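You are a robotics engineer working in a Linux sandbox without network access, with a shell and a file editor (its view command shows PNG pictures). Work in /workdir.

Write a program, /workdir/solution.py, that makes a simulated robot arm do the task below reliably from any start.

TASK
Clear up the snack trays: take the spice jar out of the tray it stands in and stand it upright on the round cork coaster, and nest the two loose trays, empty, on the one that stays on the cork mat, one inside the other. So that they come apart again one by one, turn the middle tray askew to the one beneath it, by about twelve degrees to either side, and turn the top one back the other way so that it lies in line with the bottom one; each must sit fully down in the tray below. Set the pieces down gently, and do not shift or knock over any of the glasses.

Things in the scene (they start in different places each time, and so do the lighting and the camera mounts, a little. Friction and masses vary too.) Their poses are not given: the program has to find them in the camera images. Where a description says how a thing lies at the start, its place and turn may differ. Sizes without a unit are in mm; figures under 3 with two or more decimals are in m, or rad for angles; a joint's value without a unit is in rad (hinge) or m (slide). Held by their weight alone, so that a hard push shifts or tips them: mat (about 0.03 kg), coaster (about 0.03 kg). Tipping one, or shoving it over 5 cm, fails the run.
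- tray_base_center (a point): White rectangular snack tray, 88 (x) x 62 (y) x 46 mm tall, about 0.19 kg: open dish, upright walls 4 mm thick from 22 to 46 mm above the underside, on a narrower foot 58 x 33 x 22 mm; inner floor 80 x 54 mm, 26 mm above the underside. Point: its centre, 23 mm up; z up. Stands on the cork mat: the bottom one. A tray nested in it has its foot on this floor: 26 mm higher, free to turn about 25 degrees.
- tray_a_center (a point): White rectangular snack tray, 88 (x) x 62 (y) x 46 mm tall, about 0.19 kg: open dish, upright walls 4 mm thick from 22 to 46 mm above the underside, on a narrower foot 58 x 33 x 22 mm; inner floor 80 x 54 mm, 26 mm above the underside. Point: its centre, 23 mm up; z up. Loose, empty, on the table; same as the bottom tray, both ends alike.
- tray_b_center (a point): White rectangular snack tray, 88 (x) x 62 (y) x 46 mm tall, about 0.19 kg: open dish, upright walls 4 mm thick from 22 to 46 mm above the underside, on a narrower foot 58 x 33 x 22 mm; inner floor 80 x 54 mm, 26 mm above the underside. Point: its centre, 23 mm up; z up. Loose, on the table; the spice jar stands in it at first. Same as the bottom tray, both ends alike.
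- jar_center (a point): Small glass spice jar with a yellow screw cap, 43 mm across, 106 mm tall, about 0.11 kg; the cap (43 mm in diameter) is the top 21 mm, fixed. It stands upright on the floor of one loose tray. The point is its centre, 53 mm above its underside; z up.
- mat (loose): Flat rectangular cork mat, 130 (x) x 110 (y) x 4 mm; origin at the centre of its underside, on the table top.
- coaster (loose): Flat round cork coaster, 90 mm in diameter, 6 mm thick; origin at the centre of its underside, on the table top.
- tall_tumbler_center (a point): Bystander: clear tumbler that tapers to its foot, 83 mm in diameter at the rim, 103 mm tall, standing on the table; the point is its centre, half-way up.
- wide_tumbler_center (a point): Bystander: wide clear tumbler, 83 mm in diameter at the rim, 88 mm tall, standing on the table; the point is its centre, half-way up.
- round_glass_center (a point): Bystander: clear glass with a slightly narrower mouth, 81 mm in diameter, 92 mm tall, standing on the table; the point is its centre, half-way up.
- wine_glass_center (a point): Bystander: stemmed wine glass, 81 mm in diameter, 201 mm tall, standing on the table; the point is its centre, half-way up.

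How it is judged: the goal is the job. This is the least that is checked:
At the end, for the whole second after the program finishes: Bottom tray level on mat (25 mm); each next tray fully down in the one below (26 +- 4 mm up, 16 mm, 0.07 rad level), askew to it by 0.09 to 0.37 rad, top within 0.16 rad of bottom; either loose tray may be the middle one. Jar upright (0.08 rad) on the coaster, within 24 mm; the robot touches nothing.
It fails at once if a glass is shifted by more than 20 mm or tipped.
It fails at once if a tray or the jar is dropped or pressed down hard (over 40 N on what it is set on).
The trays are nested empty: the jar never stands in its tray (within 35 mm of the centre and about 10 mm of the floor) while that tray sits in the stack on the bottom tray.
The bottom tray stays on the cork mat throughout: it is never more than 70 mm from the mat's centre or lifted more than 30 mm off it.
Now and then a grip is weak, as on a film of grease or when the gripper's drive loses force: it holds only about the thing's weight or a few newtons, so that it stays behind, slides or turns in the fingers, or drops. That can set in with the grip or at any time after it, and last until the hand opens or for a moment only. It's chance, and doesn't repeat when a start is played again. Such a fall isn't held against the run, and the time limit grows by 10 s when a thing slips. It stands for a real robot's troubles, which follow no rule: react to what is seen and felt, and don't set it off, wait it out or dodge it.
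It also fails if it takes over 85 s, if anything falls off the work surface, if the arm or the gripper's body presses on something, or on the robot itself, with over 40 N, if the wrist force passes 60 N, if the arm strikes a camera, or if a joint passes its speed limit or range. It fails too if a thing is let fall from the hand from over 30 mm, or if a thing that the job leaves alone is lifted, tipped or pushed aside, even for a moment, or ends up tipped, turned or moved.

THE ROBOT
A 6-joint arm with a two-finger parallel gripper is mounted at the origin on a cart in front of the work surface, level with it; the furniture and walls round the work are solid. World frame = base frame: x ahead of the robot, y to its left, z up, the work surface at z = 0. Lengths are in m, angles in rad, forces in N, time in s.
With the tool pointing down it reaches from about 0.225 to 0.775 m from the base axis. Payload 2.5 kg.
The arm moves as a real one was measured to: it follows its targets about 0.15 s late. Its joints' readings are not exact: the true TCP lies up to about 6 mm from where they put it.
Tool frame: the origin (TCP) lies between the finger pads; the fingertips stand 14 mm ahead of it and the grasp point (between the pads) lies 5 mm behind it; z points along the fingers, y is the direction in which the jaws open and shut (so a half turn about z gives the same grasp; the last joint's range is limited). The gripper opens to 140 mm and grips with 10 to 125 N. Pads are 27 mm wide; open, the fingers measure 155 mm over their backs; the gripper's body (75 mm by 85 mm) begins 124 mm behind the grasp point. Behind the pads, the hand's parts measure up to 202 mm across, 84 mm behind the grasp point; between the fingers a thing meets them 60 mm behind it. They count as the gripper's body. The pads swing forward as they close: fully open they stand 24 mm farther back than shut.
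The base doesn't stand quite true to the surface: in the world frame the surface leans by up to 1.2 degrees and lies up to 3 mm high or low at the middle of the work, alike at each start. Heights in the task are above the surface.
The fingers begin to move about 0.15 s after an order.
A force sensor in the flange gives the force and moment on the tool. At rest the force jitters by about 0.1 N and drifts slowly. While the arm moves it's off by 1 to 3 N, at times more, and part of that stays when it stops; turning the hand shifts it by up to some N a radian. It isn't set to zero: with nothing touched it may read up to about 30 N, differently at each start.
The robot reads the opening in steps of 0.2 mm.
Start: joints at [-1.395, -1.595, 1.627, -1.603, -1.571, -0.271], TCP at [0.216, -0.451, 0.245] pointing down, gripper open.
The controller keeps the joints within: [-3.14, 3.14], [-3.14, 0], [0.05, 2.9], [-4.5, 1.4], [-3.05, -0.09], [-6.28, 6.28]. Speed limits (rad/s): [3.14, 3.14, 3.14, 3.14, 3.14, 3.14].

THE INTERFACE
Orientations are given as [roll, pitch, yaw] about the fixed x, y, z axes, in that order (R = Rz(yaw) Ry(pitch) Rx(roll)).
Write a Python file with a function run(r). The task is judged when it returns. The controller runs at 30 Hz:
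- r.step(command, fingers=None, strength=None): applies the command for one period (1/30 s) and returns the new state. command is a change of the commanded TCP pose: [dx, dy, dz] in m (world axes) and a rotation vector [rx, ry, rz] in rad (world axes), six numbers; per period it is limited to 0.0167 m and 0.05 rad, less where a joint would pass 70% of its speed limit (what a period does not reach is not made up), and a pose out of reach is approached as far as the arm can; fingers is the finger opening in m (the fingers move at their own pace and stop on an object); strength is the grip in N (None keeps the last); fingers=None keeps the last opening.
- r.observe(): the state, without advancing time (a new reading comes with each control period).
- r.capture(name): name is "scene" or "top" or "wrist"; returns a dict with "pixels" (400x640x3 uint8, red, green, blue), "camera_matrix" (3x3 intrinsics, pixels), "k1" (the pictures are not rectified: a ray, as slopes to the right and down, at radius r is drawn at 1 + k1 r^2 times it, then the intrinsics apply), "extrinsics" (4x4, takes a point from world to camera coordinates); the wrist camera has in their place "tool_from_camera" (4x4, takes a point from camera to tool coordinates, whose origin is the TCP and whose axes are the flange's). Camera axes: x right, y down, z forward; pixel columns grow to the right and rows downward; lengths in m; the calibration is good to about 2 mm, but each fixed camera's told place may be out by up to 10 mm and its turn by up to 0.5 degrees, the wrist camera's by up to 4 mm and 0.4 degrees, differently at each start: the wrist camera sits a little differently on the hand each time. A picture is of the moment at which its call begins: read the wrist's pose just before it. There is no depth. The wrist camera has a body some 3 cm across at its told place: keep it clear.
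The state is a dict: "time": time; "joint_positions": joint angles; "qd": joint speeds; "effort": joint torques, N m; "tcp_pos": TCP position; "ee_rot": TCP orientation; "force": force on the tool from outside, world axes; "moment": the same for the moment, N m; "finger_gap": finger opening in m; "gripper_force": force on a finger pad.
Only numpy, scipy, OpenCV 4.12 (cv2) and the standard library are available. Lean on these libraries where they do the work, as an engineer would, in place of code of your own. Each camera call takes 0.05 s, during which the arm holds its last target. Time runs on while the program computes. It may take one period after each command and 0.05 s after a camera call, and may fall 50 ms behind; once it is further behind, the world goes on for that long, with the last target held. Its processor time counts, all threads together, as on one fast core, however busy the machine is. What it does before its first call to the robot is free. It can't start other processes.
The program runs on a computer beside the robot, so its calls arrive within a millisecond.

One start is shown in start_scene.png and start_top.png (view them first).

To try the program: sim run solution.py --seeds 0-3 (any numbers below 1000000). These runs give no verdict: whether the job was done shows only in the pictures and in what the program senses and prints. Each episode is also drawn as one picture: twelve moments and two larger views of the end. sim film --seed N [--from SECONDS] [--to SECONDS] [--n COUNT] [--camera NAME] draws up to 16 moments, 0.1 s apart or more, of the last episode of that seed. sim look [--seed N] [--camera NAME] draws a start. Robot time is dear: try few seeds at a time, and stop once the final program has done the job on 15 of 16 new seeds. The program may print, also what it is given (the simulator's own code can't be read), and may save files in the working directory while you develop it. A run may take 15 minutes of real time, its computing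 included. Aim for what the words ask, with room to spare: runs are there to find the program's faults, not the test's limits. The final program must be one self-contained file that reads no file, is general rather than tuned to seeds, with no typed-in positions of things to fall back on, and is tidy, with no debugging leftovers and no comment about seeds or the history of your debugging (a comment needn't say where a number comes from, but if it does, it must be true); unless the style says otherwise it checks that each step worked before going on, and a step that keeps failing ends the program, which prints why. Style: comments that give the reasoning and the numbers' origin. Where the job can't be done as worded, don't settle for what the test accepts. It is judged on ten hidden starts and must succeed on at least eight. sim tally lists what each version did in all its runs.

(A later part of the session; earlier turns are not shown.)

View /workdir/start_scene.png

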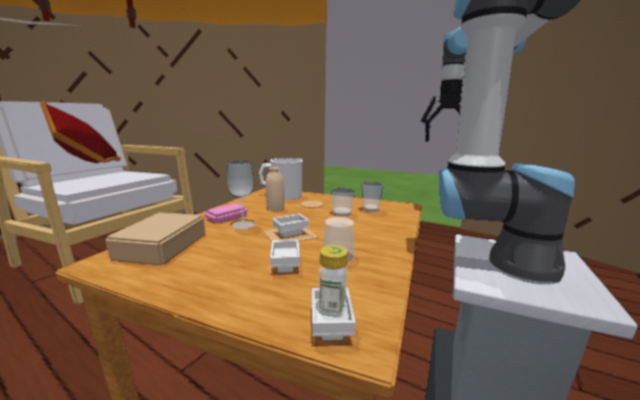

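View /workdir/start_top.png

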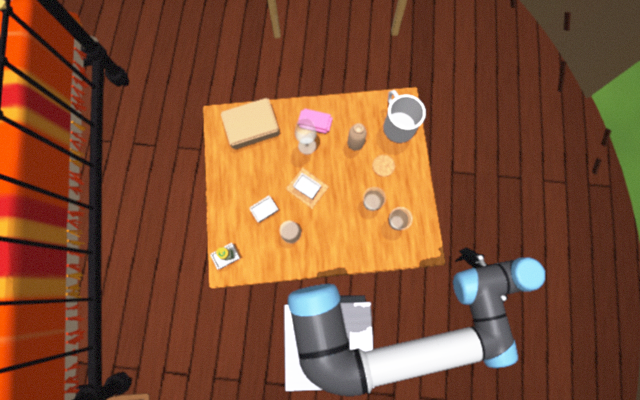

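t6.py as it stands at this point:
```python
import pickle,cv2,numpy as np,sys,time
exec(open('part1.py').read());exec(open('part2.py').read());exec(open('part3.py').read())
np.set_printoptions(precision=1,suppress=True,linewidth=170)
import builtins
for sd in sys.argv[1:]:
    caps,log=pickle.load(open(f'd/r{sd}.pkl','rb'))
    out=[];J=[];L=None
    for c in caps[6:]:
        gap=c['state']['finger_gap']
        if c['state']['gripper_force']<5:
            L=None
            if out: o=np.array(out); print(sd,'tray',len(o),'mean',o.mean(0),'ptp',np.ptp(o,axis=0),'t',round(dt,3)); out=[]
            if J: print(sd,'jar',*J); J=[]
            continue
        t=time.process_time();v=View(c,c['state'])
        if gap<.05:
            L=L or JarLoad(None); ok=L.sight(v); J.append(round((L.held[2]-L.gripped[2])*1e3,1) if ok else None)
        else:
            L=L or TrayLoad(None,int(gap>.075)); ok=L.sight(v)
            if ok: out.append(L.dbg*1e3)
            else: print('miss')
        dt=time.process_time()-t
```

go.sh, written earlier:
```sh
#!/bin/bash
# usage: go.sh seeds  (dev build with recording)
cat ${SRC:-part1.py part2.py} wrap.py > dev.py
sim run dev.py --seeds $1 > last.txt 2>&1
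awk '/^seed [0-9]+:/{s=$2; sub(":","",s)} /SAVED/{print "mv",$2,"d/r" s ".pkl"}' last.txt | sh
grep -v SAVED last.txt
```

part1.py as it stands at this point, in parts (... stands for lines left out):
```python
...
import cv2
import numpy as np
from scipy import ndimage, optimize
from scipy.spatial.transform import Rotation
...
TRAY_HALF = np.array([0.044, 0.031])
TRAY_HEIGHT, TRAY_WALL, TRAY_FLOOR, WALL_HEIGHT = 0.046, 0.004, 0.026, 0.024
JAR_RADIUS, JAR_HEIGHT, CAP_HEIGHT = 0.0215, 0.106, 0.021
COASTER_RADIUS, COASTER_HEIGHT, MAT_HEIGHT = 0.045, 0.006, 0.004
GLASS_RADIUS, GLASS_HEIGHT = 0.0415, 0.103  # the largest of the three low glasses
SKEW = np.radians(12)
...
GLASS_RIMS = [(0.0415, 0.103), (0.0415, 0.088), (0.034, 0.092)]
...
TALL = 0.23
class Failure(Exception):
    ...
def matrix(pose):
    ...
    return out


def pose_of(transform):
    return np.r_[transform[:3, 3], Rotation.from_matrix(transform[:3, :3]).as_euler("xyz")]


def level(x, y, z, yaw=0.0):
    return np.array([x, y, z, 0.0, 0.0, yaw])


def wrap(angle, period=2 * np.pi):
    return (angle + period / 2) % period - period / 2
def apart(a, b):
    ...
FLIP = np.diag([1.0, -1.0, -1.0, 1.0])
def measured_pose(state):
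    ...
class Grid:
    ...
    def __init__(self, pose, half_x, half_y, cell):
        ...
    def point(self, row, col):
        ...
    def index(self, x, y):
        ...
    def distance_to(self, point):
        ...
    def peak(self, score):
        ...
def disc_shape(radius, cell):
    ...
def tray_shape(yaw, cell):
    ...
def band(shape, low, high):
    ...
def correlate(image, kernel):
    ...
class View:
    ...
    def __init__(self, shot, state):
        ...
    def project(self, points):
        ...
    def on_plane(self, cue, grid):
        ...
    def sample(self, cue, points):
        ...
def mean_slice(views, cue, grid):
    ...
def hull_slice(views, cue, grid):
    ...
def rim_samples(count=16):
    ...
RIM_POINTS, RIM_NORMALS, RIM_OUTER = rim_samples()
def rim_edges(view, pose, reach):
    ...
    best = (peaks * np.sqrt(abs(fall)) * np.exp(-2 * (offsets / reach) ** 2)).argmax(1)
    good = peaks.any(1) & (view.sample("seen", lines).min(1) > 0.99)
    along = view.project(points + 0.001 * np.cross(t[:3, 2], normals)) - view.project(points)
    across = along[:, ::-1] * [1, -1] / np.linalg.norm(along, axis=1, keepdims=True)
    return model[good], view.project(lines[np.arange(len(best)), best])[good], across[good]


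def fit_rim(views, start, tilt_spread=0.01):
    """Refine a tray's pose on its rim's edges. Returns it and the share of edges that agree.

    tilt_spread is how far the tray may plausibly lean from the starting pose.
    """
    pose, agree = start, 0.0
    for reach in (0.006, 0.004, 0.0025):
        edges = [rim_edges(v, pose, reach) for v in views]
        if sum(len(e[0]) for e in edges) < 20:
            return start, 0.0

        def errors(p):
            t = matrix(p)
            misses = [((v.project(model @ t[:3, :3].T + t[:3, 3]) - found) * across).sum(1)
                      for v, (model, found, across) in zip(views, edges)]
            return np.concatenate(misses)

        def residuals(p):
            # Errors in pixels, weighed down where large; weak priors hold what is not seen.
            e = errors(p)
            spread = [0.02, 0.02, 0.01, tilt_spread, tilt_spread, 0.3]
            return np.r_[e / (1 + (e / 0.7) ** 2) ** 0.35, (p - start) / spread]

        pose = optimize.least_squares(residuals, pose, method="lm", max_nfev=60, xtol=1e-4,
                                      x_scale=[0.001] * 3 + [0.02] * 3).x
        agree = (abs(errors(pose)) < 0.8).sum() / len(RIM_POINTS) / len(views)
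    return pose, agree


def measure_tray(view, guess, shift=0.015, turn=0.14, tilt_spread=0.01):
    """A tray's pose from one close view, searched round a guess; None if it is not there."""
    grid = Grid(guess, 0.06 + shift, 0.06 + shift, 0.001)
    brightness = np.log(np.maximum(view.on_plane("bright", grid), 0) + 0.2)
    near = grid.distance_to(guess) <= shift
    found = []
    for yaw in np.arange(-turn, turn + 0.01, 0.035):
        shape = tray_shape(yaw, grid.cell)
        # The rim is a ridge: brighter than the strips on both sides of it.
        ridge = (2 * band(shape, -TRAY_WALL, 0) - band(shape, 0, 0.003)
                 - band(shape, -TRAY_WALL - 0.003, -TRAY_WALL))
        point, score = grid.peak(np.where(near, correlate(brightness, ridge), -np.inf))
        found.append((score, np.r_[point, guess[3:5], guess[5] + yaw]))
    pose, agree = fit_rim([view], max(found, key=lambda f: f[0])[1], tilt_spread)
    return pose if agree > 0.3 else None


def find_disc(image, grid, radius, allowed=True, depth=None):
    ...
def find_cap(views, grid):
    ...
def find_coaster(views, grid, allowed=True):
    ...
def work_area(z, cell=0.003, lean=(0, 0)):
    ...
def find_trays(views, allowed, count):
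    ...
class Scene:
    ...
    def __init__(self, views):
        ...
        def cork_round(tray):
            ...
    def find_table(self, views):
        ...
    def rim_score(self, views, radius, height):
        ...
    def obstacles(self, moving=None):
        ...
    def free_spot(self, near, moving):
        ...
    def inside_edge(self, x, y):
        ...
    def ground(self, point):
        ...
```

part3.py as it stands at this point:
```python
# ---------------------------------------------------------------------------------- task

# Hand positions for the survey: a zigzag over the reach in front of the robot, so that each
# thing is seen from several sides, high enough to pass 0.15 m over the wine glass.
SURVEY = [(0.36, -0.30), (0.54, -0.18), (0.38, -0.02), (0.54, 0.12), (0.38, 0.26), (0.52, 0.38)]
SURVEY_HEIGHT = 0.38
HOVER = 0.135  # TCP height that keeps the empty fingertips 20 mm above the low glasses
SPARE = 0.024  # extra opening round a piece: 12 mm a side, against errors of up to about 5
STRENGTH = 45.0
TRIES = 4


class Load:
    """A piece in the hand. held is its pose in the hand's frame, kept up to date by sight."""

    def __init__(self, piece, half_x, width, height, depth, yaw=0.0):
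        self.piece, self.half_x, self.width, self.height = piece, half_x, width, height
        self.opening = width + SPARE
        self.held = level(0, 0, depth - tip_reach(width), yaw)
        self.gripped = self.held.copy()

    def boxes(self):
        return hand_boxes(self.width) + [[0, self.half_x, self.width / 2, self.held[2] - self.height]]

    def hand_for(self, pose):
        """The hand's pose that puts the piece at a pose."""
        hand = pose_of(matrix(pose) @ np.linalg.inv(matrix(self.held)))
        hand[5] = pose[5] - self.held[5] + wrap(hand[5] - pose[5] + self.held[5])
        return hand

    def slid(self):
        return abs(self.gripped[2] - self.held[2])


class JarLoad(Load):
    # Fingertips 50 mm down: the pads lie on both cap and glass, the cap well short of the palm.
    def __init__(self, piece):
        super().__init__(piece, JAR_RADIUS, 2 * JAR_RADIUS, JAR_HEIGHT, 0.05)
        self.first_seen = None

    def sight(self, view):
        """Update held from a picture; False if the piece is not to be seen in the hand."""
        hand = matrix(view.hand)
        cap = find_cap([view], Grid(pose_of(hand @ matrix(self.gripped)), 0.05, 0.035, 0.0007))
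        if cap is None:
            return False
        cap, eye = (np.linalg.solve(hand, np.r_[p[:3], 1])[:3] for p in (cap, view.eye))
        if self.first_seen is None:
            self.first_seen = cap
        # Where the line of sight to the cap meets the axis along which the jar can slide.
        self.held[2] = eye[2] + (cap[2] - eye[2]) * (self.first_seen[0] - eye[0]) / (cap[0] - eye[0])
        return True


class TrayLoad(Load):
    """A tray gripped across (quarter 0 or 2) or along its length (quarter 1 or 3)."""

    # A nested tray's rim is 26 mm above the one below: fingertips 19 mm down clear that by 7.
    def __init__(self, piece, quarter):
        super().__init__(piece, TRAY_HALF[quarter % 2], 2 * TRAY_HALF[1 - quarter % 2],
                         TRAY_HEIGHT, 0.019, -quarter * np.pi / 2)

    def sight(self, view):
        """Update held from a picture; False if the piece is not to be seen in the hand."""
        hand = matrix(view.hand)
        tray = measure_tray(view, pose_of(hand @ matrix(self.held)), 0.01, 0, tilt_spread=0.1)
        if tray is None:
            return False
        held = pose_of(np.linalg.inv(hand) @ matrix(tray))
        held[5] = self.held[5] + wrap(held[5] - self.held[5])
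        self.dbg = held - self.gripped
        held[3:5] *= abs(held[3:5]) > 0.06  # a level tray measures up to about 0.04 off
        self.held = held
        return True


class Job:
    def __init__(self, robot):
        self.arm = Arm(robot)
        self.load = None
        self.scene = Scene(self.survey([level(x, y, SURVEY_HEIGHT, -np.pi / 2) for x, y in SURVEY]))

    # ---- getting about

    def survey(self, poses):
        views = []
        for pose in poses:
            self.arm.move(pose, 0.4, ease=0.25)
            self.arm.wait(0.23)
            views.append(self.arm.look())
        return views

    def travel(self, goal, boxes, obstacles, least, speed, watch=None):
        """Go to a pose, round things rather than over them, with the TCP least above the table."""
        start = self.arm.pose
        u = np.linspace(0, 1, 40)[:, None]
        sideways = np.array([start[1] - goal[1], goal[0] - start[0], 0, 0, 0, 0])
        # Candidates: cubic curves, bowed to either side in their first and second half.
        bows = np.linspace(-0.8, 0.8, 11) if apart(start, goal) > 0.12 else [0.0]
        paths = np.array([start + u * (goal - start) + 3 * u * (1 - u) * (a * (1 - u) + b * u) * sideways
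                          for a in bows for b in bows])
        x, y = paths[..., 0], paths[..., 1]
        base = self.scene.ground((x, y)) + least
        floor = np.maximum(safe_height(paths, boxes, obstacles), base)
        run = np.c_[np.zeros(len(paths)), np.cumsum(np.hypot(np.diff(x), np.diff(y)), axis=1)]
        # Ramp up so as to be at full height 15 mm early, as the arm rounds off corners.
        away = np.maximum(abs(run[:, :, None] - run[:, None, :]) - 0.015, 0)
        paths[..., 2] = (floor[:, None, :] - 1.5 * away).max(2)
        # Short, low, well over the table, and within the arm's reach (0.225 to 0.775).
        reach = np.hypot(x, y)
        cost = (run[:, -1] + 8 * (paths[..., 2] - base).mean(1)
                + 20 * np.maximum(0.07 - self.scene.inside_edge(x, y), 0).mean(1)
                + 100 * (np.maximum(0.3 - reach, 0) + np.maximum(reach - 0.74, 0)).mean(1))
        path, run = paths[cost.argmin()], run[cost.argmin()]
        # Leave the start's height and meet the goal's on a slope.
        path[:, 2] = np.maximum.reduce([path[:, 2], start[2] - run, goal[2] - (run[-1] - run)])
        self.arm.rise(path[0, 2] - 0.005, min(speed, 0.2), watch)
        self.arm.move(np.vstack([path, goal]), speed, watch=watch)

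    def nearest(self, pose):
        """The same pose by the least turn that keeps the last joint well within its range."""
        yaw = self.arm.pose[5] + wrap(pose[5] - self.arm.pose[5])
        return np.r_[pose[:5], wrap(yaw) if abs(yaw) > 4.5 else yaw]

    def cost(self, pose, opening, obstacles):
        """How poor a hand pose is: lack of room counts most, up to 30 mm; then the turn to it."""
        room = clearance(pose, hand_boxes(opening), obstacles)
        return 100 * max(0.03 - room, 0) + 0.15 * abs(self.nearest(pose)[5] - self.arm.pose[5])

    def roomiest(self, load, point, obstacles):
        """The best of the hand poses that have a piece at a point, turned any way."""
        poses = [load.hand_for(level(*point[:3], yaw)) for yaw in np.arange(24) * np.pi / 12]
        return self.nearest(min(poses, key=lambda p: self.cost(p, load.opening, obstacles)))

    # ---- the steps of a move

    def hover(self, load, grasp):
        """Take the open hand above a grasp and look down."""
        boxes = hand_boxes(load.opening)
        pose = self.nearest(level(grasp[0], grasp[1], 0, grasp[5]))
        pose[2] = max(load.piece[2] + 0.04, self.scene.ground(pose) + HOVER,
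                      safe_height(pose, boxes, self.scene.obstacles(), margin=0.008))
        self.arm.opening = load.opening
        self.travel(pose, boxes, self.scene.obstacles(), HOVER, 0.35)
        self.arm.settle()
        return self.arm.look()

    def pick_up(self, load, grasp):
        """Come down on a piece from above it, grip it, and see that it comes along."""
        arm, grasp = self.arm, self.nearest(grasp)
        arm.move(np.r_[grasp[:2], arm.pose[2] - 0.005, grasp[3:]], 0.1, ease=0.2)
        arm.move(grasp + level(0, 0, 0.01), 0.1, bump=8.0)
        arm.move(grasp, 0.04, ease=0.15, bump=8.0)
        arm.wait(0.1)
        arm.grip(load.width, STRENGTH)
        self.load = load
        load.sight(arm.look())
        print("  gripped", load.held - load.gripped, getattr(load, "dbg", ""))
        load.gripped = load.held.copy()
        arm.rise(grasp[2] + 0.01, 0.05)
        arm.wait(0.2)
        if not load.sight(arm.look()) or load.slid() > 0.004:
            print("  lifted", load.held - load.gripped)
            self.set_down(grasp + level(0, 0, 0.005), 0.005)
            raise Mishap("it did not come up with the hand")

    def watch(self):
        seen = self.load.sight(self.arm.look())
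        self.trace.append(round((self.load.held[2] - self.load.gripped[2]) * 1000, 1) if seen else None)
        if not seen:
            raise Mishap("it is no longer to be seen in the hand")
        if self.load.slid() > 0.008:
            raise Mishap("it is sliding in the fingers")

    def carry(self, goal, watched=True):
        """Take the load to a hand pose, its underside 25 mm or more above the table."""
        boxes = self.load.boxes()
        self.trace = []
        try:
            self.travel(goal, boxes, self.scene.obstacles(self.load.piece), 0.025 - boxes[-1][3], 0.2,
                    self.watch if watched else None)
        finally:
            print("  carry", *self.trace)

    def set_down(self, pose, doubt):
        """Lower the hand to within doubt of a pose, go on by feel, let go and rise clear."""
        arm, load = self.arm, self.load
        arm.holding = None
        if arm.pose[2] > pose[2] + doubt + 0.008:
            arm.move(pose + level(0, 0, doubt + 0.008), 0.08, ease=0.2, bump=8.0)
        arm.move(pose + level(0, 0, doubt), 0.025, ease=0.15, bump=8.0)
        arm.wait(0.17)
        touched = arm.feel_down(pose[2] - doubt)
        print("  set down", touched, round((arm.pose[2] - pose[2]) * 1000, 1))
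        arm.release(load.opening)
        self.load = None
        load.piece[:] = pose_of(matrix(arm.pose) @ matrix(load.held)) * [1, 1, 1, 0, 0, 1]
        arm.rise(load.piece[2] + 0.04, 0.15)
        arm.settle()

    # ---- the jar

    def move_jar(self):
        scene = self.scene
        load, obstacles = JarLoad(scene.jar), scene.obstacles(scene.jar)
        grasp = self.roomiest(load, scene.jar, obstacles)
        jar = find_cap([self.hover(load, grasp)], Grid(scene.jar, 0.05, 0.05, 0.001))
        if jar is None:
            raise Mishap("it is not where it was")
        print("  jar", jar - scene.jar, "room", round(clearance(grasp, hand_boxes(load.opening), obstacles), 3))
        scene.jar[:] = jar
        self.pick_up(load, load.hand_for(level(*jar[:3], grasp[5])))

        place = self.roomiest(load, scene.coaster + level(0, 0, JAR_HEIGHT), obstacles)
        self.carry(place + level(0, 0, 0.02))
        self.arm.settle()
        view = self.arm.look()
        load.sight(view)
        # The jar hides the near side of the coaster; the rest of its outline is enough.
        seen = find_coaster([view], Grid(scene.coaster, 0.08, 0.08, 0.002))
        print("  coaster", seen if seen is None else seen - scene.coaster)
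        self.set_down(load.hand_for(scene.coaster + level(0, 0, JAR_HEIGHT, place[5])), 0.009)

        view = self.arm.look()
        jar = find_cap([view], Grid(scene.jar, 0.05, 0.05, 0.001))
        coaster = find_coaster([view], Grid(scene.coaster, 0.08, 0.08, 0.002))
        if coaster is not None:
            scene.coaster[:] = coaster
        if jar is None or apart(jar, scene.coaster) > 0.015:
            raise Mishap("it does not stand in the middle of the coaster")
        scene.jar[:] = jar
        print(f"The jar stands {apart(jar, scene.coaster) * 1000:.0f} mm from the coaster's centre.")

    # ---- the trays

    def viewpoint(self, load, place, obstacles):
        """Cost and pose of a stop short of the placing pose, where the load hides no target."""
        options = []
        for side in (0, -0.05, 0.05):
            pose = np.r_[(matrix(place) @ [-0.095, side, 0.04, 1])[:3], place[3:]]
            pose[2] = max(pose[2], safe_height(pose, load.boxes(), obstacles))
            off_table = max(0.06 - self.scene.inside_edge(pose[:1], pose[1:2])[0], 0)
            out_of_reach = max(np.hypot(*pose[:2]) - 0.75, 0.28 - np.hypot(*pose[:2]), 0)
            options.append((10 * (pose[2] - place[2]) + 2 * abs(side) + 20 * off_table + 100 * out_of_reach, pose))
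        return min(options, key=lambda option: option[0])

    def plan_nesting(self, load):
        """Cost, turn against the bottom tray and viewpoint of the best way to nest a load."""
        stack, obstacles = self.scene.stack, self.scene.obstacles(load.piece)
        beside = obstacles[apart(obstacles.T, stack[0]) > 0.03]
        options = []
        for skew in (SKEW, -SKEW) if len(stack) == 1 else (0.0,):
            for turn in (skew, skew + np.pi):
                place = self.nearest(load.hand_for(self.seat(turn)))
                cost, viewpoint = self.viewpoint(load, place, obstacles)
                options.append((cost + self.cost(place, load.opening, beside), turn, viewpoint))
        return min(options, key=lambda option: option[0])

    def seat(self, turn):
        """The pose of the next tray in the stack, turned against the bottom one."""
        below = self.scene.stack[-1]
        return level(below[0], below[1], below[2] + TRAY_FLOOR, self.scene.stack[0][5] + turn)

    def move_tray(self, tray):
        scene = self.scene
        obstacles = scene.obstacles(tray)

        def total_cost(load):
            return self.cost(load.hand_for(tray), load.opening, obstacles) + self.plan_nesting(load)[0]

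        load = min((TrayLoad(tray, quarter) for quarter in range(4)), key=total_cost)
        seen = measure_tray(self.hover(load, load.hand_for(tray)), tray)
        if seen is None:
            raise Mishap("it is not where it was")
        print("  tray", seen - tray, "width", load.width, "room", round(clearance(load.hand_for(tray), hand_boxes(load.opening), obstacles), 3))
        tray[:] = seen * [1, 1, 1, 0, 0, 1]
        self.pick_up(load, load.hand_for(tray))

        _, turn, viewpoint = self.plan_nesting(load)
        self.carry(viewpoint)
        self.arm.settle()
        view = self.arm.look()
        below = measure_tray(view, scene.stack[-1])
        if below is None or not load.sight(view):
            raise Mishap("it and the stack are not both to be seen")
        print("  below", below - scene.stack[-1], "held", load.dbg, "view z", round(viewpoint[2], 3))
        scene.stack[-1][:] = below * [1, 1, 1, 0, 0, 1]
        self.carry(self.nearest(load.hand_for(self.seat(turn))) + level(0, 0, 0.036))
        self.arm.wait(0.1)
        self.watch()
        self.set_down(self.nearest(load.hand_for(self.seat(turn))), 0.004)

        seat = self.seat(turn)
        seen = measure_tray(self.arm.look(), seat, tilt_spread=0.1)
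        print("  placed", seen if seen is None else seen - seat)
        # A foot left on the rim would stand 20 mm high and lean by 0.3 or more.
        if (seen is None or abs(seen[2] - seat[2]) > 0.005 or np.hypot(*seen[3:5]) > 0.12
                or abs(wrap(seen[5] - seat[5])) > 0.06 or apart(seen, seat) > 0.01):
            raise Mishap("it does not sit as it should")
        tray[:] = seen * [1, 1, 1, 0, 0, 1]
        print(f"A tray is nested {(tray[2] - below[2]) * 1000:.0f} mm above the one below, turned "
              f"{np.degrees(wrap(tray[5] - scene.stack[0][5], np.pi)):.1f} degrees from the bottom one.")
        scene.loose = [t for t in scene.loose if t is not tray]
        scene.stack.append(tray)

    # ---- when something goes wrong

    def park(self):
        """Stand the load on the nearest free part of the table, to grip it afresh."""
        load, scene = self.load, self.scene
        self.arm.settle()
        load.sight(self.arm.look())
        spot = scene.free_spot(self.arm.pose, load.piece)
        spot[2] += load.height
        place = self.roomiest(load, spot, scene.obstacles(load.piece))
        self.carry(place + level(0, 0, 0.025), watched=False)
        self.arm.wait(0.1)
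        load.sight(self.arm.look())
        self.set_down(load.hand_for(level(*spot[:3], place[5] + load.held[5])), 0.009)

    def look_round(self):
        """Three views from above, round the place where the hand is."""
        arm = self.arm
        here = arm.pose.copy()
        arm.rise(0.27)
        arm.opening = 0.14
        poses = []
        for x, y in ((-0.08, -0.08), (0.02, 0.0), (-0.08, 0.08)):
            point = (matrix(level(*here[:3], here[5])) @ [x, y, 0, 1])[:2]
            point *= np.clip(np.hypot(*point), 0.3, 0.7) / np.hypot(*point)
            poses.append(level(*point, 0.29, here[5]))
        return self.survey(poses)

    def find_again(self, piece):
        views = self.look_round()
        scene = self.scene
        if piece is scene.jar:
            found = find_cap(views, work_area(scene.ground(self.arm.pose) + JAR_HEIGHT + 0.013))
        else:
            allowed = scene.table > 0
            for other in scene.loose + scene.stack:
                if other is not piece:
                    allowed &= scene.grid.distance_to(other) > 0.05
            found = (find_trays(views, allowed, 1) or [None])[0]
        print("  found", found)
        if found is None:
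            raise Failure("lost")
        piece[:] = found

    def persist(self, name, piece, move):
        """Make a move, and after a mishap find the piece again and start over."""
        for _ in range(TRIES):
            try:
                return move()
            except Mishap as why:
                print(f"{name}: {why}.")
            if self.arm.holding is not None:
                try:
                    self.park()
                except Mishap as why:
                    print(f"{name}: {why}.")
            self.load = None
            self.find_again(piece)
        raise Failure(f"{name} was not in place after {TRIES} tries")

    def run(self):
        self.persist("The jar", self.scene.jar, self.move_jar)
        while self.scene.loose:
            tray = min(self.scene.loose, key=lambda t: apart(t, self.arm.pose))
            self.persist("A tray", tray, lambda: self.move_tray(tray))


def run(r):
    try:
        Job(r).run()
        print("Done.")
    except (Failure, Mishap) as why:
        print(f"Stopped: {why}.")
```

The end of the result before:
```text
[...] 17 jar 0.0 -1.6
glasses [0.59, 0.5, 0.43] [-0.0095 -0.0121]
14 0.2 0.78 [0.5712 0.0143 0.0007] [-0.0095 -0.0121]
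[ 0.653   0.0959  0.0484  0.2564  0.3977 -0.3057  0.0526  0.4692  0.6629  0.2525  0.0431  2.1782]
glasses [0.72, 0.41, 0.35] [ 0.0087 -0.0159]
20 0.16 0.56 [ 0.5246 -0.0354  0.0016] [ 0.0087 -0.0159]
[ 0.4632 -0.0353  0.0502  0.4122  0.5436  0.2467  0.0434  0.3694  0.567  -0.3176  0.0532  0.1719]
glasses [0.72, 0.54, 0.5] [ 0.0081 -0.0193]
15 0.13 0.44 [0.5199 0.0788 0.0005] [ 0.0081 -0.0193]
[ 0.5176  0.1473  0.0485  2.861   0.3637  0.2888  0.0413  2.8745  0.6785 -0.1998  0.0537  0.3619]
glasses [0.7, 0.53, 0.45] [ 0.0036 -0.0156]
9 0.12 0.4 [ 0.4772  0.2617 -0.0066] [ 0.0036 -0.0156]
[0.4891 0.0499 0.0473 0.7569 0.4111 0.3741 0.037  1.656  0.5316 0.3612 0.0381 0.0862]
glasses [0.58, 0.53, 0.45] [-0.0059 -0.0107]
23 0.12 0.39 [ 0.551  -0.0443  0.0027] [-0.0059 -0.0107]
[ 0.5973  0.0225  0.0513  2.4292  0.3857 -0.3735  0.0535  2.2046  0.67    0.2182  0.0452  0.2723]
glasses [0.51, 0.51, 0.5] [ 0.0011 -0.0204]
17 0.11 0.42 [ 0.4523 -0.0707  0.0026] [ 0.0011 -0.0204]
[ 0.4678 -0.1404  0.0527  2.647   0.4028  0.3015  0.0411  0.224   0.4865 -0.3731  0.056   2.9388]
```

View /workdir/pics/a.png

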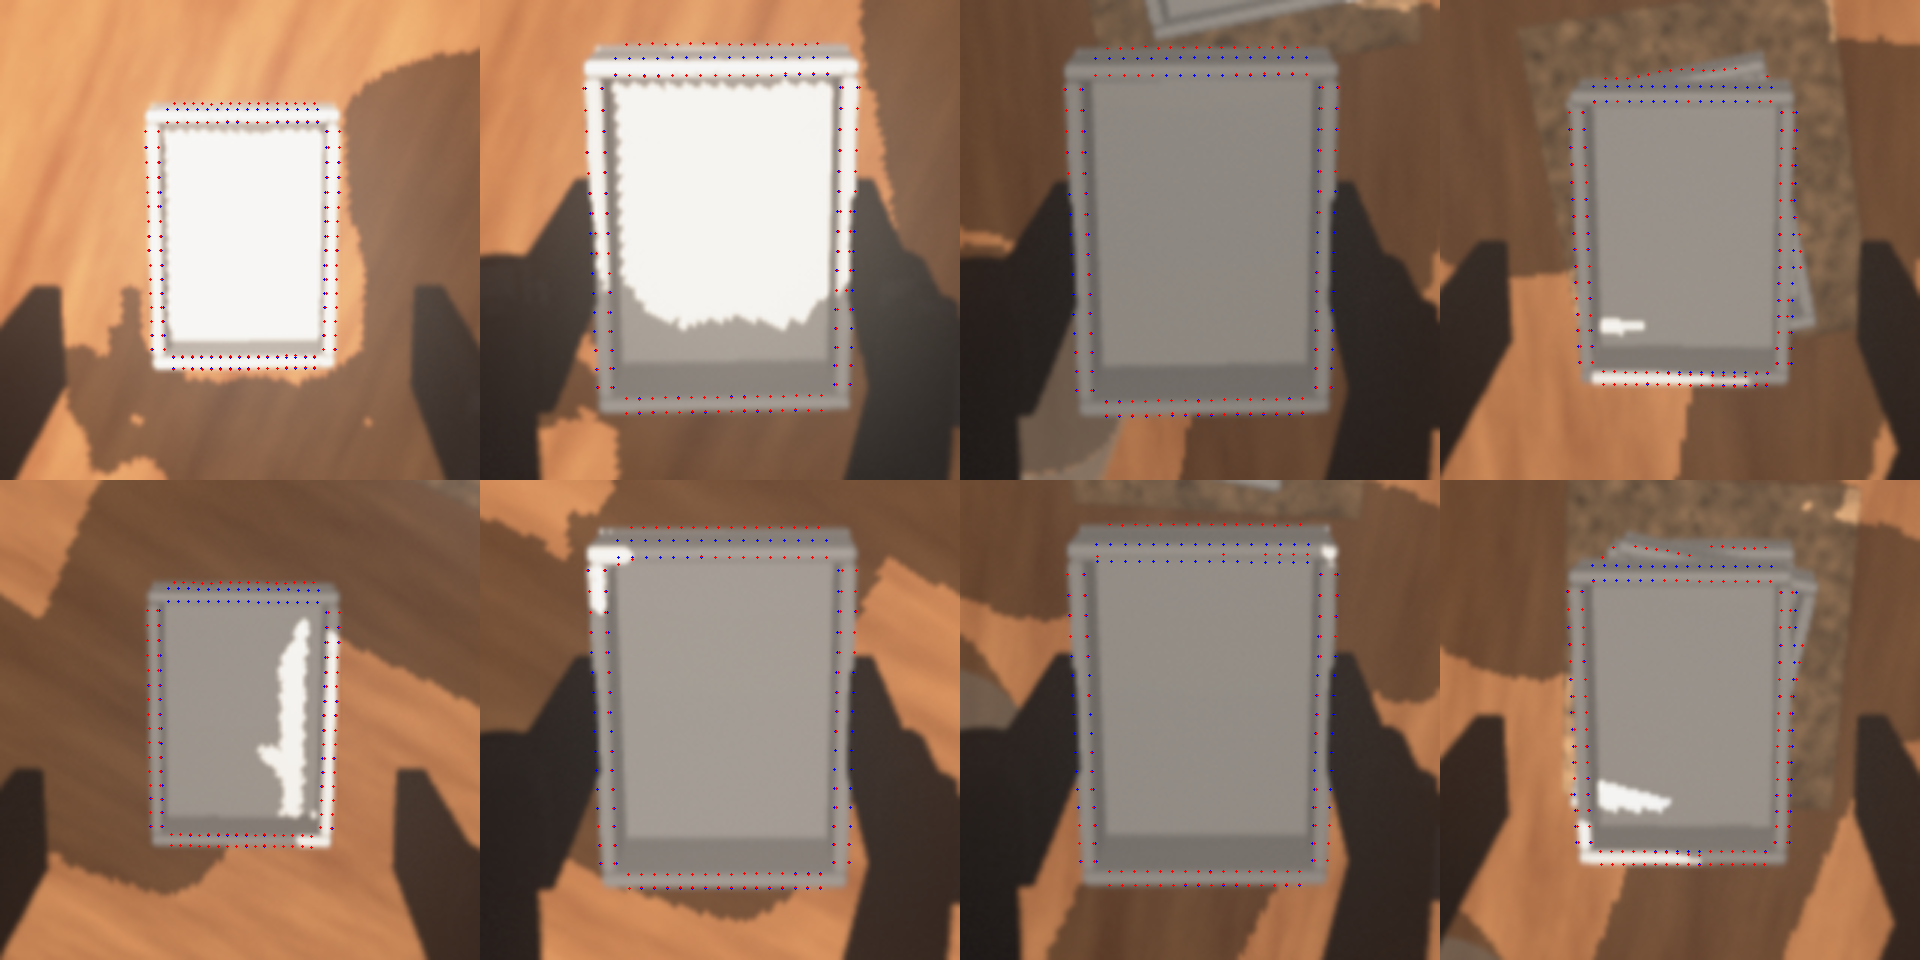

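```bash
cd /workdir; python3 - <<'E'
s=open('part1.py').read()
s=s.replace('''def measure_tray(view, guess, shift=0.015, turn=0.14, tilt_spread=0.01):''','''def measure_tray(view, guess, shift=0.015, turn=0.14):''')
s=s.replace('''    pose, agree = fit_rim([view], max(found, key=lambda f: f[0])[1], tilt_spread)
''','''    pose, agree = fit_rim([view], max(found, key=lambda f: f[0])[1], tilt_spread=0.1)
    # One view gives the lean only to about 0.05, and that noise spills into the position.
    if np.hypot(*pose[3:5]) < 0.09:
        pose, agree = fit_rim([view], pose * LEVEL, reaches=(0.003,))
        pose = pose * LEVEL
''')
s=s.replace("def fit_rim(views, start, tilt_spread=0.01):","def fit_rim(views, start, tilt_spread=0.005, reaches=(0.006, 0.004, 0.0025)):").replace("for reach in (0.006, 0.004, 0.0025):","for reach in reaches:")
s=s.replace("* [1, 1, 1, 0, 0, 1]","* LEVEL").replace("def level(","LEVEL = np.array([1, 1, 1, 0, 0, 1])  # as a factor, takes the lean out of a pose\n\n\ndef level(")
open('part1.py','w').write(s)
s=open('part3.py').read()
s=s.replace(", tilt_spread=0.1)",")").replace("* [1, 1, 1, 0, 0, 1]","* LEVEL")
s=s.replace("        held[3:5] *= abs(held[3:5]) > 0.06  # a level tray measures up to about 0.04 off\n","")
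a=s.index("        view = self.arm.look()\n        load.sight(view)\n        # The jar hides"); b=s.index("        self.set_down(load.hand_for(scene.coaster")
s=s[:a]+"        load.sight(self.arm.look())\n"+s[b:]
open('part3.py','w').write(s)
E
python3 t6.py 14 15; ./go.sh 20-27
```

```text
14 jar -0.0 -0.0 0.0 -0.0 -1.5 -1.5 -1.5 -1.5 -1.5
14 tray 16 mean [ 0.1 -0.9 -1.9  0.1 -0.3  4. ] ptp [1.6 0.2 2.4 1.8 1.1 3.8] t 0.062
14 tray 13 mean [-2.1 -0.8 -6.   0.2 10.1  1.7] ptp [ 2.8  0.1  2.   1.8 75.8  5.1] t 0.095
15 jar 0.0 -0.0 0.0 0.0 -1.6 -1.6 -1.6 -1.6 -1.6
15 tray 11 mean [ 1.4  3.8 -0.3 -0.1  0.4  6.1] ptp [1.5 0.3 2.2 1.1 1.5 5.7] t 0.083
15 tray 18 mean [ 1.7  3.6 -0.2  0.2 -0.1  2.7] ptp [1.9 0.3 3.1 1.5 1.4 2.3] t 0.09
seed 20: ran (43.44 s, 0.62 s of it while the program computed)
  peaks (forces smoothed over 0.04 s; joint_speed as a share of its limit): {'wrist_N': 9.85, 'joint_speed': 0.44}
  printed:
    7.1 glasses [0.73, 0.41, 0.35] [ 0.009  -0.0156]
    8.5   jar [-0.001 -0.005  0.     0.     0.     0.   ] room 0.044
    10.7   gripped [0. 0. 0. 0. 0. 0.] 
    13.2   carry 0.0 0.0 0.0 0.0
    16.4   set down True 0.3
    17.8 The jar stands 6 mm from the coaster's centre.
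    19.4   tray [-0.0008 -0.0049  0.0031  0.      0.     -0.0064] width 0.062 room 0.048
    21.8   gripped [0.0016 0.0001 0.0001 0.0001 0.0009 0.0056] [0.0016 0.0001 0.0001 0.0001 0.0009 0.0056]
    25.2   carry -0.0 -0.2 -0.3 -0.4 -0.5 -0.3 -0.3
    25.4   below [-0.0009 -0.0044  0.0032 -0.      0.     -0.0024] held [-0.0001  0.0001 -0.0003 -0.0003 -0.0017 -0.0003] view z 0.107
    26.3   carry 0.0 0.7
    28.1   set down True 3.0
    29.4   placed [ 0.0003  0.0003  0.0034 -0.     -0.     -0.001 ]
    29.4 A tray is nested 29 mm above the one below, turned -12.1 degrees from the bottom one.
    31.3   tray [-0.0027 -0.0033  0.0047  0.      0.     -0.0017] width 0.062 room 0.058
    33.6   gripped [0.0016 0.0001 0.0005 0.0006 0.0006 0.0055] [0.0016 0.0001 0.0005 0.0006 0.0006 0.0055]
    37.9   carry -0.1 0.0 0.0 -0.0 0.1 0.5 0.6 0.4 0.7
    38.1   below [ 0.0016 -0.0002 -0.0027  0.      0.     -0.0015] held [ 0.0004 -0.      0.0005 -0.0013 -0.0012 -0.0004] view z 0.14
    39.0   carry 0.6 1.1
    40.9   set down True 2.6
    42.1   placed [ 0.0006  0.0003  0.0024 -0.     -0.     -0.0043]
    42.1 A tray is nested 28 mm above the one below, turned -0.2 degrees from the bottom one.
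    42.1 Done.
seed 21: ran (51.75 s, 1.1 s of it while the program computed)
  peaks (forces smoothed over 0.04 s; joint_speed as a share of its limit): {'wrist_N': 9.67, 'joint_speed': 0.44}
  printed:
    7.4 glasses [0.62, 0.54, 0.4] [ 0.0071 -0.0191]
    10.3   jar [-0.001 -0.001  0.     0.     0.     0.   ] room 0.066
    12.4   gripped [0. 0. 0. 0. 0. 0.] 
    18.0   carry -0.0 -0.0 -0.0 -0.0 -0.0 -0.0 -0.0 -0.0 -0.0 -0.0 -0.0 -0.0 -0.0
    21.2   set down True -0.0
    22.6 The jar stands 3 mm from the coaster's centre.
    24.9   tray [-0.0009 -0.0011  0.0022 -0.      0.      0.0089] width 0.062 room 0.037
    27.3   gripped [-0.0002 -0.0005 -0.0009  0.0004 -0.0008  0.0024] [-0.0002 -0.0005 -0.0009  0.0004 -0.0008  0.0024]
    30.9   carry 0.1 0.0 -0.1 -0.1 -0.1 -0.0 -0.0 -0.1
    31.2   below [-0.0005 -0.0003  0.0039  0.      0.      0.0017] held [-0.0001  0.0001 -0.0002 -0.0008  0.0013 -0.0009] view z 0.11
    32.1   carry -0.0 -0.0
    34.8   set down True -1.3
    36.0   placed [-0.0001 -0.0002 -0.0008 -0.      0.     -0.0023]
    36.0 A tray is nested 25 mm above the one below, turned -12.1 degrees from the bottom one.
    38.0   tray [-0.0018 -0.0015  0.0026  0.      0.     -0.007 ] width 0.062 room 0.076
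    40.4   gripped [-0.0007 -0.0004 -0.001  -0.0003 -0.0007 -0.0031] [-0.0007 -0.0004 -0.001  -0.0003 -0.0007 -0.0031]
    45.2   carry -0.0 -0.1 0.1 0.4 0.6 0.6 0.5 0.6 0.6 0.4 1.0
    45.6   below [ 0.001   0.0016  0.0013  0.     -0.      0.0043] held [ 0.0004 -0.      0.0005  0.0002  0.0015  0.0025] view z 0.139
    46.5   carry 0.9 1.0
    49.1   set down True -1.1
    50.4   placed [-0.0005  0.0001 -0.0014 -0.      0.      0.002 ]
    50.4 A tray is nested 25 mm above the one below, turned 0.1 degrees from the bottom one.
    50.4 Done.
seed 22: ran (47.83 s, 0.78 s of it while the program computed)
  peaks (forces smoothed over 0.04 s; joint_speed as a share of its limit): {'wrist_N': 9.29, 'joint_speed': 0.54}
  printed:
    7.2 glasses [0.54, 0.47, 0.46] [ 0.0188 -0.0221]
    8.7   jar [-0.001  0.004  0.     0.     0.     0.   ] room 0.151
    10.8   gripped [0. 0. 0. 0. 0. 0.] 
    16.7   carry 0.0 0.0 1.5 0.0 0.0 0.0 0.0 0.0 -1.6 -1.6 -1.6 -1.6 -1.6 -1.6
    20.4   set down True -2.6
    21.8 The jar stands 2 mm from the coaster's centre.
    23.0   tray [-0.0014 -0.0011  0.0013 -0.      0.      0.0056] width 0.088 room 0.088
    25.5   gripped [ 0.0006 -0.0006 -0.0006  0.0001 -0.0011  0.0067] [ 0.0006 -0.0006 -0.0006  0.0001 -0.0011  0.0067]
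    29.1   carry -0.1 -0.3 -0.2 -0.4 -0.1 0.7 0.8 -0.2
    29.4   below [0.0013 0.0015 0.0049 0.     0.     0.0024] held [-0.     -0.0001 -0.     -0.      0.0021 -0.0019] view z 0.101
    30.2   carry -0.2 0.9
    32.3   set down True 1.6
    33.5   placed [ 0.0002  0.0009  0.0007 -0.     -0.     -0.005 ]
    33.5 A tray is nested 27 mm above the one below, turned -12.3 degrees from the bottom one.
    35.7   tray [ 0.0009 -0.0022  0.006   0.      0.     -0.0008] width 0.088 room 0.154
    38.1   gripped [-0.0002 -0.0007 -0.0012  0.0005  0.0008  0.0012] [-0.0002 -0.0007 -0.0012  0.0005  0.0008  0.0012]
    41.7   carry -0.1 -0.0 -0.0 -0.1 -0.2 0.0 -0.1 -0.0
    42.0   below [ 0.0011  0.0017 -0.      0.      0.     -0.0037] held [-0.     -0.     -0.0001 -0.0008 -0.0015  0.0016] view z 0.133
    42.9   carry 0.1 0.9
    45.2   set down True 0.7
    46.4   placed [-0.0007  0.0004 -0.0001  0.      0.      0.0003]
    46.4 A tray is nested 26 mm above the one below, turned 0.0 degrees from the bottom one.
    46.4 Done.
seed 23: ran (53.98 s, 0.61 s of it while the program computed)
  peaks (forces smoothed over 0.04 s; joint_speed as a share of its limit): {'wrist_N': 11.48, 'joint_speed': 0.44}
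  printed:
    7.1 glasses [0.58, 0.54, 0.46] [-0.0065 -0.011 ]
    10.2   jar [-0.001  0.     0.     0.     0.     0.   ] room 0.132
    12.3   gripped [ 0.  0. -0.  0.  0.  0.] 
    18.8   carry 0.0 0.0 -1.5 -1.5 -1.5 -1.5 -3.1 -3.1 -3.1 -3.1 -1.5 -1.5 -1.5 -3.1 -3.1
    23.1   set down True -6.5
    24.4 The jar stands 3 mm from the coaster's centre.
    27.5   tray [ 0.0009 -0.0088  0.0046 -0.      0.     -0.0041] width 0.088 room 0.034
    29.9   gripped [-0.0005 -0.0008 -0.0015  0.0001  0.0009 -0.0109] [-0.0005 -0.0008 -0.0015  0.0001  0.0009 -0.0109]
    33.4   carry 0.2 0.1 0.3 0.3 0.4 0.4 0.8
    33.8   below [ 0.0009 -0.0046  0.0043 -0.      0.     -0.0117] held [-0.0002 -0.0003  0.0008 -0.0006 -0.0009  0.0092] view z 0.106
    34.7   carry 0.7 0.8
    36.5   set down True 3.2
    37.7   placed [0.0008 0.0017 0.001  0.     0.     0.0086]
    37.7 A tray is nested 27 mm above the one below, turned -11.5 degrees from the bottom one.
    39.9   tray [-0.0003 -0.0017  0.0063  0.      0.      0.0093] width 0.088 room 0.137
    42.3   gripped [ 0.0007 -0.0011 -0.0016 -0.0001 -0.0012  0.0087] [ 0.0007 -0.0011 -0.0016 -0.0001 -0.0012  0.0087]
    48.0   carry -0.1 -0.1 0.1 0.4 0.5 0.3 0.6 0.3 0.7 0.2 0.4 0.4 0.2
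    48.2   below [-0.0001  0.0005 -0.0005 -0.0757  0.059  -0.0137] held [-0.      0.0003  0.0001 -0.0003  0.0021 -0.0004] view z 0.138
    49.1   carry 0.1 0.1
    51.4   set down True 0.7
    52.6   placed [ 0.0003  0.0006  0.0004 -0.      0.     -0.0057]
    52.6 A tray is nested 26 mm above the one below, turned -0.3 degrees from the bottom one.
    52.6 Done.
seed 24: ran (53.6 s, 1.05 s of it while the program computed)
  peaks (forces smoothed over 0.04 s; joint_speed as a share of its limit): {'wrist_N': 9.24, 'joint_speed': 0.6}
  printed:
    7.5 glasses [0.48, 0.46, 0.37] [ 0.0146 -0.0247]
    10.3   jar [-0.007 -0.004  0.     0.     0.     0.   ] room 0.03
    12.5   gripped [0. 0. 0. 0. 0. 0.] 
    17.7   carry -0.0 1.5 1.5 1.5 1.5 1.5 1.5 1.5 0.0 1.5 -0.0 -0.0
    22.2   set down True -5.7
    23.6 The jar stands 1 mm from the coaster's centre.
    26.1   tray [-0.009  -0.0036  0.0024 -0.      0.      0.0072] width 0.062 room 0.012
    28.5   gripped [ 0.0006  0.003  -0.0001  0.0013  0.0004  0.0121] [ 0.0006  0.003  -0.0001  0.0013  0.0004  0.0121]
    34.2   carry -0.0 0.1 -0.0 -0.1 -0.1 -0.2 -0.1 -0.1 -0.1 0.2 -0.0 0.1 1.0 -0.1
    34.5   below [-0.0069 -0.0029  0.0061  0.      0.     -0.0041] held [ 0.      0.      0.     -0.0009 -0.0005 -0.0015] view z 0.1
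    35.5   carry -0.0 1.5
    37.3   set down True 2.8
    38.5   placed [-0.0006  0.0001  0.0035 -0.     -0.     -0.0069]
    38.5 A tray is nested 30 mm above the one below, turned 11.6 degrees from the bottom one.
    40.8   tray [-0.0079 -0.0014  0.0047 -0.      0.      0.0025] width 0.062 room 0.241
    43.2   gripped [ 0.0003  0.003  -0.0006  0.0015  0.0001  0.016 ] [ 0.0003  0.003  -0.0006  0.0015  0.0001  0.016 ]
    47.8   carry -0.1 -0.1 -0.1 -0.2 0.1 -0.0 -0.1 -0.1 -0.0 0.1
    48.1   below [ 0.0012 -0.0006 -0.0027  0.      0.      0.0018] held [ 0.0001  0.     -0.     -0.0007  0.0002 -0.0001] view z 0.137
    49.0   carry 1.1 1.4
    51.1   set down True 1.8
    52.2   placed [-0.0007  0.      0.0026 -0.     -0.     -0.0039]
    52.2 A tray is nested 29 mm above the one below, turned -0.2 degrees from the bottom one.
    52.2 Done.
seed 25: ran (44.08 s, 0.31 s of it while the program computed)
  peaks (forces smoothed over 0.04 s; joint_speed as a share of its limit): {'wrist_N': 10.41, 'joint_speed': 0.51}
  printed:
    6.8 glasses [0.45, 0.43, 0.42] [ 0.0064 -0.0116]
    8.2   jar [ 0.001 -0.002  0.     0.     0.     0.   ] room 0.036
    10.3   gripped [0. 0. 0. 0. 0. 0.] 
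    12.8   carry 0.0 0.0 0.0 -0.0
    16.8   set down True -3.5
    18.1 The jar stands 7 mm from the coaster's centre.
    19.3   tray [-0.0031 -0.0007  0.0035  0.      0.      0.0002] width 0.088 room 0.022
    21.7   gripped [-0.0004  0.003  -0.0007  0.0003  0.0008  0.0085] [-0.0004  0.003  -0.0007  0.0003  0.0008  0.0085]
    24.5   carry -0.0 -0.1 -0.2 -0.3 -0.3
    24.9   below [-0.0034  0.0017  0.0059  0.      0.     -0.0064] held [-0.0001 -0.0001 -0.0002 -0.0005 -0.0013 -0.0013] view z 0.099
    25.8   carry -0.2 0.3
    28.2   set down True -0.0
    29.4   placed [ 0.0001  0.0005 -0.0001 -0.      0.     -0.0046]
    29.4 A tray is nested 26 mm above the one below, turned 11.7 degrees from the bottom one.
    31.2   tray [-0.0065  0.0002  0.0063  0.      0.      0.0003] width 0.088 room 0.117
    33.6   gripped [-0.0012  0.0027 -0.0012  0.0011 -0.0004  0.0021] [-0.0012  0.0027 -0.0012  0.0011 -0.0004  0.0021]
    38.1   carry 0.1 0.1 0.4 0.6 0.6 0.5 0.3 0.6 0.6 0.4
    38.4   below [ 0.0016  0.0011  0.0003  0.     -0.     -0.0018] held [-0.0001  0.0001  0.0003 -0.0016  0.0002 -0.0009] view z 0.131
    39.2   carry 0.2 0.8
    41.5   set down True 0.9
    42.7   placed [-0.0004  0.0001  0.0006 -0.      0.      0.0074]
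    42.7 A tray is nested 27 mm above the one below, turned 0.4 degrees from the bottom one.
    42.7 Done.
seed 26: ran (45.98 s, 0.68 s of it while the program computed)
  peaks (forces smoothed over 0.04 s; joint_speed as a share of its limit): {'wrist_N': 21.6, 'joint_speed': 0.44}
  printed:
    7.1 glasses [0.5, 0.49, 0.43] [ 0.0185 -0.0221]
    8.6   jar [-0.002 -0.004  0.     0.     0.     0.   ] room 0.03
    10.8   gripped [0. 0. 0. 0. 0. 0.] 
    15.7   carry -0.0 0.0 0.0 0.0 0.0 -1.6 -1.6 -1.6 -1.6 -1.6 -1.6
    18.9   set down True -0.2
    20.3 The jar stands 4 mm from the coaster's centre.
    21.6   tray [-0.0034 -0.0028  0.0027  0.      0.      0.0019] width 0.062 room 0.082
    23.9   gripped [ 0.0001  0.0009 -0.0019  0.0007 -0.0003  0.0014] [ 0.0001  0.0009 -0.0019  0.0007 -0.0003  0.0014]
    29.2   carry -0.1 -0.1 -0.1 0.2 -0.0 0.4 0.5 0.7 0.8 0.8 0.5 1.1
    29.5   below [ 0.0014 -0.0061  0.0039  0.      0.     -0.0032] held [ 0.0005  0.0001  0.0008 -0.0014  0.0001 -0.0026] view z 0.105
    30.5   carry 0.7 1.4
    32.3   set down True 3.2
    33.4   placed [-0.0011 -0.0004  0.0049 -0.     -0.     -0.0037]
    33.4 A tray is nested 31 mm above the one below, turned 11.8 degrees from the bottom one.
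    35.2   tray [-0.0009 -0.0086  0.0043  0.      0.     -0.0071] width 0.062 room 0.055
    37.6   gripped [ 0.0004  0.001  -0.0018 -0.0001  0.0008 -0.0003] [ 0.0004  0.001  -0.0018 -0.0001  0.0008 -0.0003]
    40.6   carry 0.0 0.0 -0.1 -0.1 -0.1 1.7
    40.8   below [ 0.002  -0.0008 -0.0047  0.      0.     -0.0008] held [ 0.0017 -0.0001  0.0024 -0.     -0.0016 -0.0013] view z 0.14
    41.8   carry 2.6 3.0
    43.4   set down True 4.7
    44.6   placed [ 0.0015  0.0003  0.004  -0.     -0.      0.0035]
    44.6 A tray is nested 30 mm above the one below, turned 0.2 degrees from the bottom one.
    44.6 Done.
seed 27: ran (47.53 s, 0.85 s of it while the program computed)
  peaks (forces smoothed over 0.04 s; joint_speed as a share of its limit): {'wrist_N': 11.73, 'joint_speed': 0.46}
  printed:
    7.2 glasses [0.5, 0.43, 0.28] [-0.0079 -0.033 ]
    9.9   jar [-0.002 -0.002  0.     0.     0.     0.   ] room 0.04
    12.1   gripped [0. 0. 0. 0. 0. 0.] 
    17.3   carry 0.0 0.0 0.0 0.0 0.0 0.0 0.0 0.0 0.0 0.0 0.0 0.0
    19.4   set down True 5.4
    20.8 The jar stands 4 mm from the coaster's centre.
    22.8   tray [-0.0002  0.002   0.0009 -0.      0.      0.0047] width 0.062 room 0.003
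    25.1   gripped [ 0.0006 -0.0027 -0.0007  0.0012  0.0006  0.0062] [ 0.0006 -0.0027 -0.0007  0.0012  0.0006  0.0062]
    29.0   carry -0.0 -0.4 -0.2 -0.3 -0.1 -0.1 -0.2 -0.3
    29.2   below [ 0.0017  0.0005  0.0072  0.      0.     -0.0039] held [-0.0003  0.0001 -0.0004 -0.0015 -0.0013  0.0008] view z 0.101
    30.6   carry -0.4 -0.3 -5.0
    32.4   set down True 2.5
    33.6   placed [-0.0026  0.0022  0.0036 -0.     -0.      0.015 ]
    33.6 A tray is nested 30 mm above the one below, turned 12.9 degrees from the bottom one.
    35.4   tray [ 0.001   0.002   0.0055 -0.      0.     -0.0026] width 0.088 room 0.074
    37.8   gripped [ 0.0009 -0.0026 -0.001   0.0011 -0.0007  0.0117] [ 0.0009 -0.0026 -0.001   0.0011 -0.0007  0.0117]
    42.0   carry -0.2 -0.4 -0.5 -0.3 -0.4 -0.2 -0.5 -0.5 -0.6
    42.3   below [ 0.     -0.0013 -0.0032  0.      0.     -0.003 ] held [-0.0003 -0.     -0.0006 -0.0016  0.0013 -0.0013] view z 0.134
    43.2   carry -0.6 0.5
    44.9   set down True 3.6
    46.1   placed [ 0.0001  0.0028  0.0004 -0.     -0.     -0.0018]
    46.1 A tray is nested 26 mm above the one below, turned -0.1 degrees from the bottom one.
    46.1 Done.
seed 20 drawn, picture: /workdir/pics/film_20_20.png
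seed 21 drawn, picture: /workdir/pics/film_20_21.png
seed 22 drawn, picture: /workdir/pics/film_20_22.png
seed 23 drawn, picture: /workdir/pics/film_20_23.png
seed 24 drawn, picture: /workdir/pics/film_20_24.png
seed 25 drawn, picture: /workdir/pics/film_20_25.png
seed 26 drawn, picture: /workdir/pics/film_20_26.png
seed 27 drawn, picture: /workdir/pics/film_20_27.png
8 run
```

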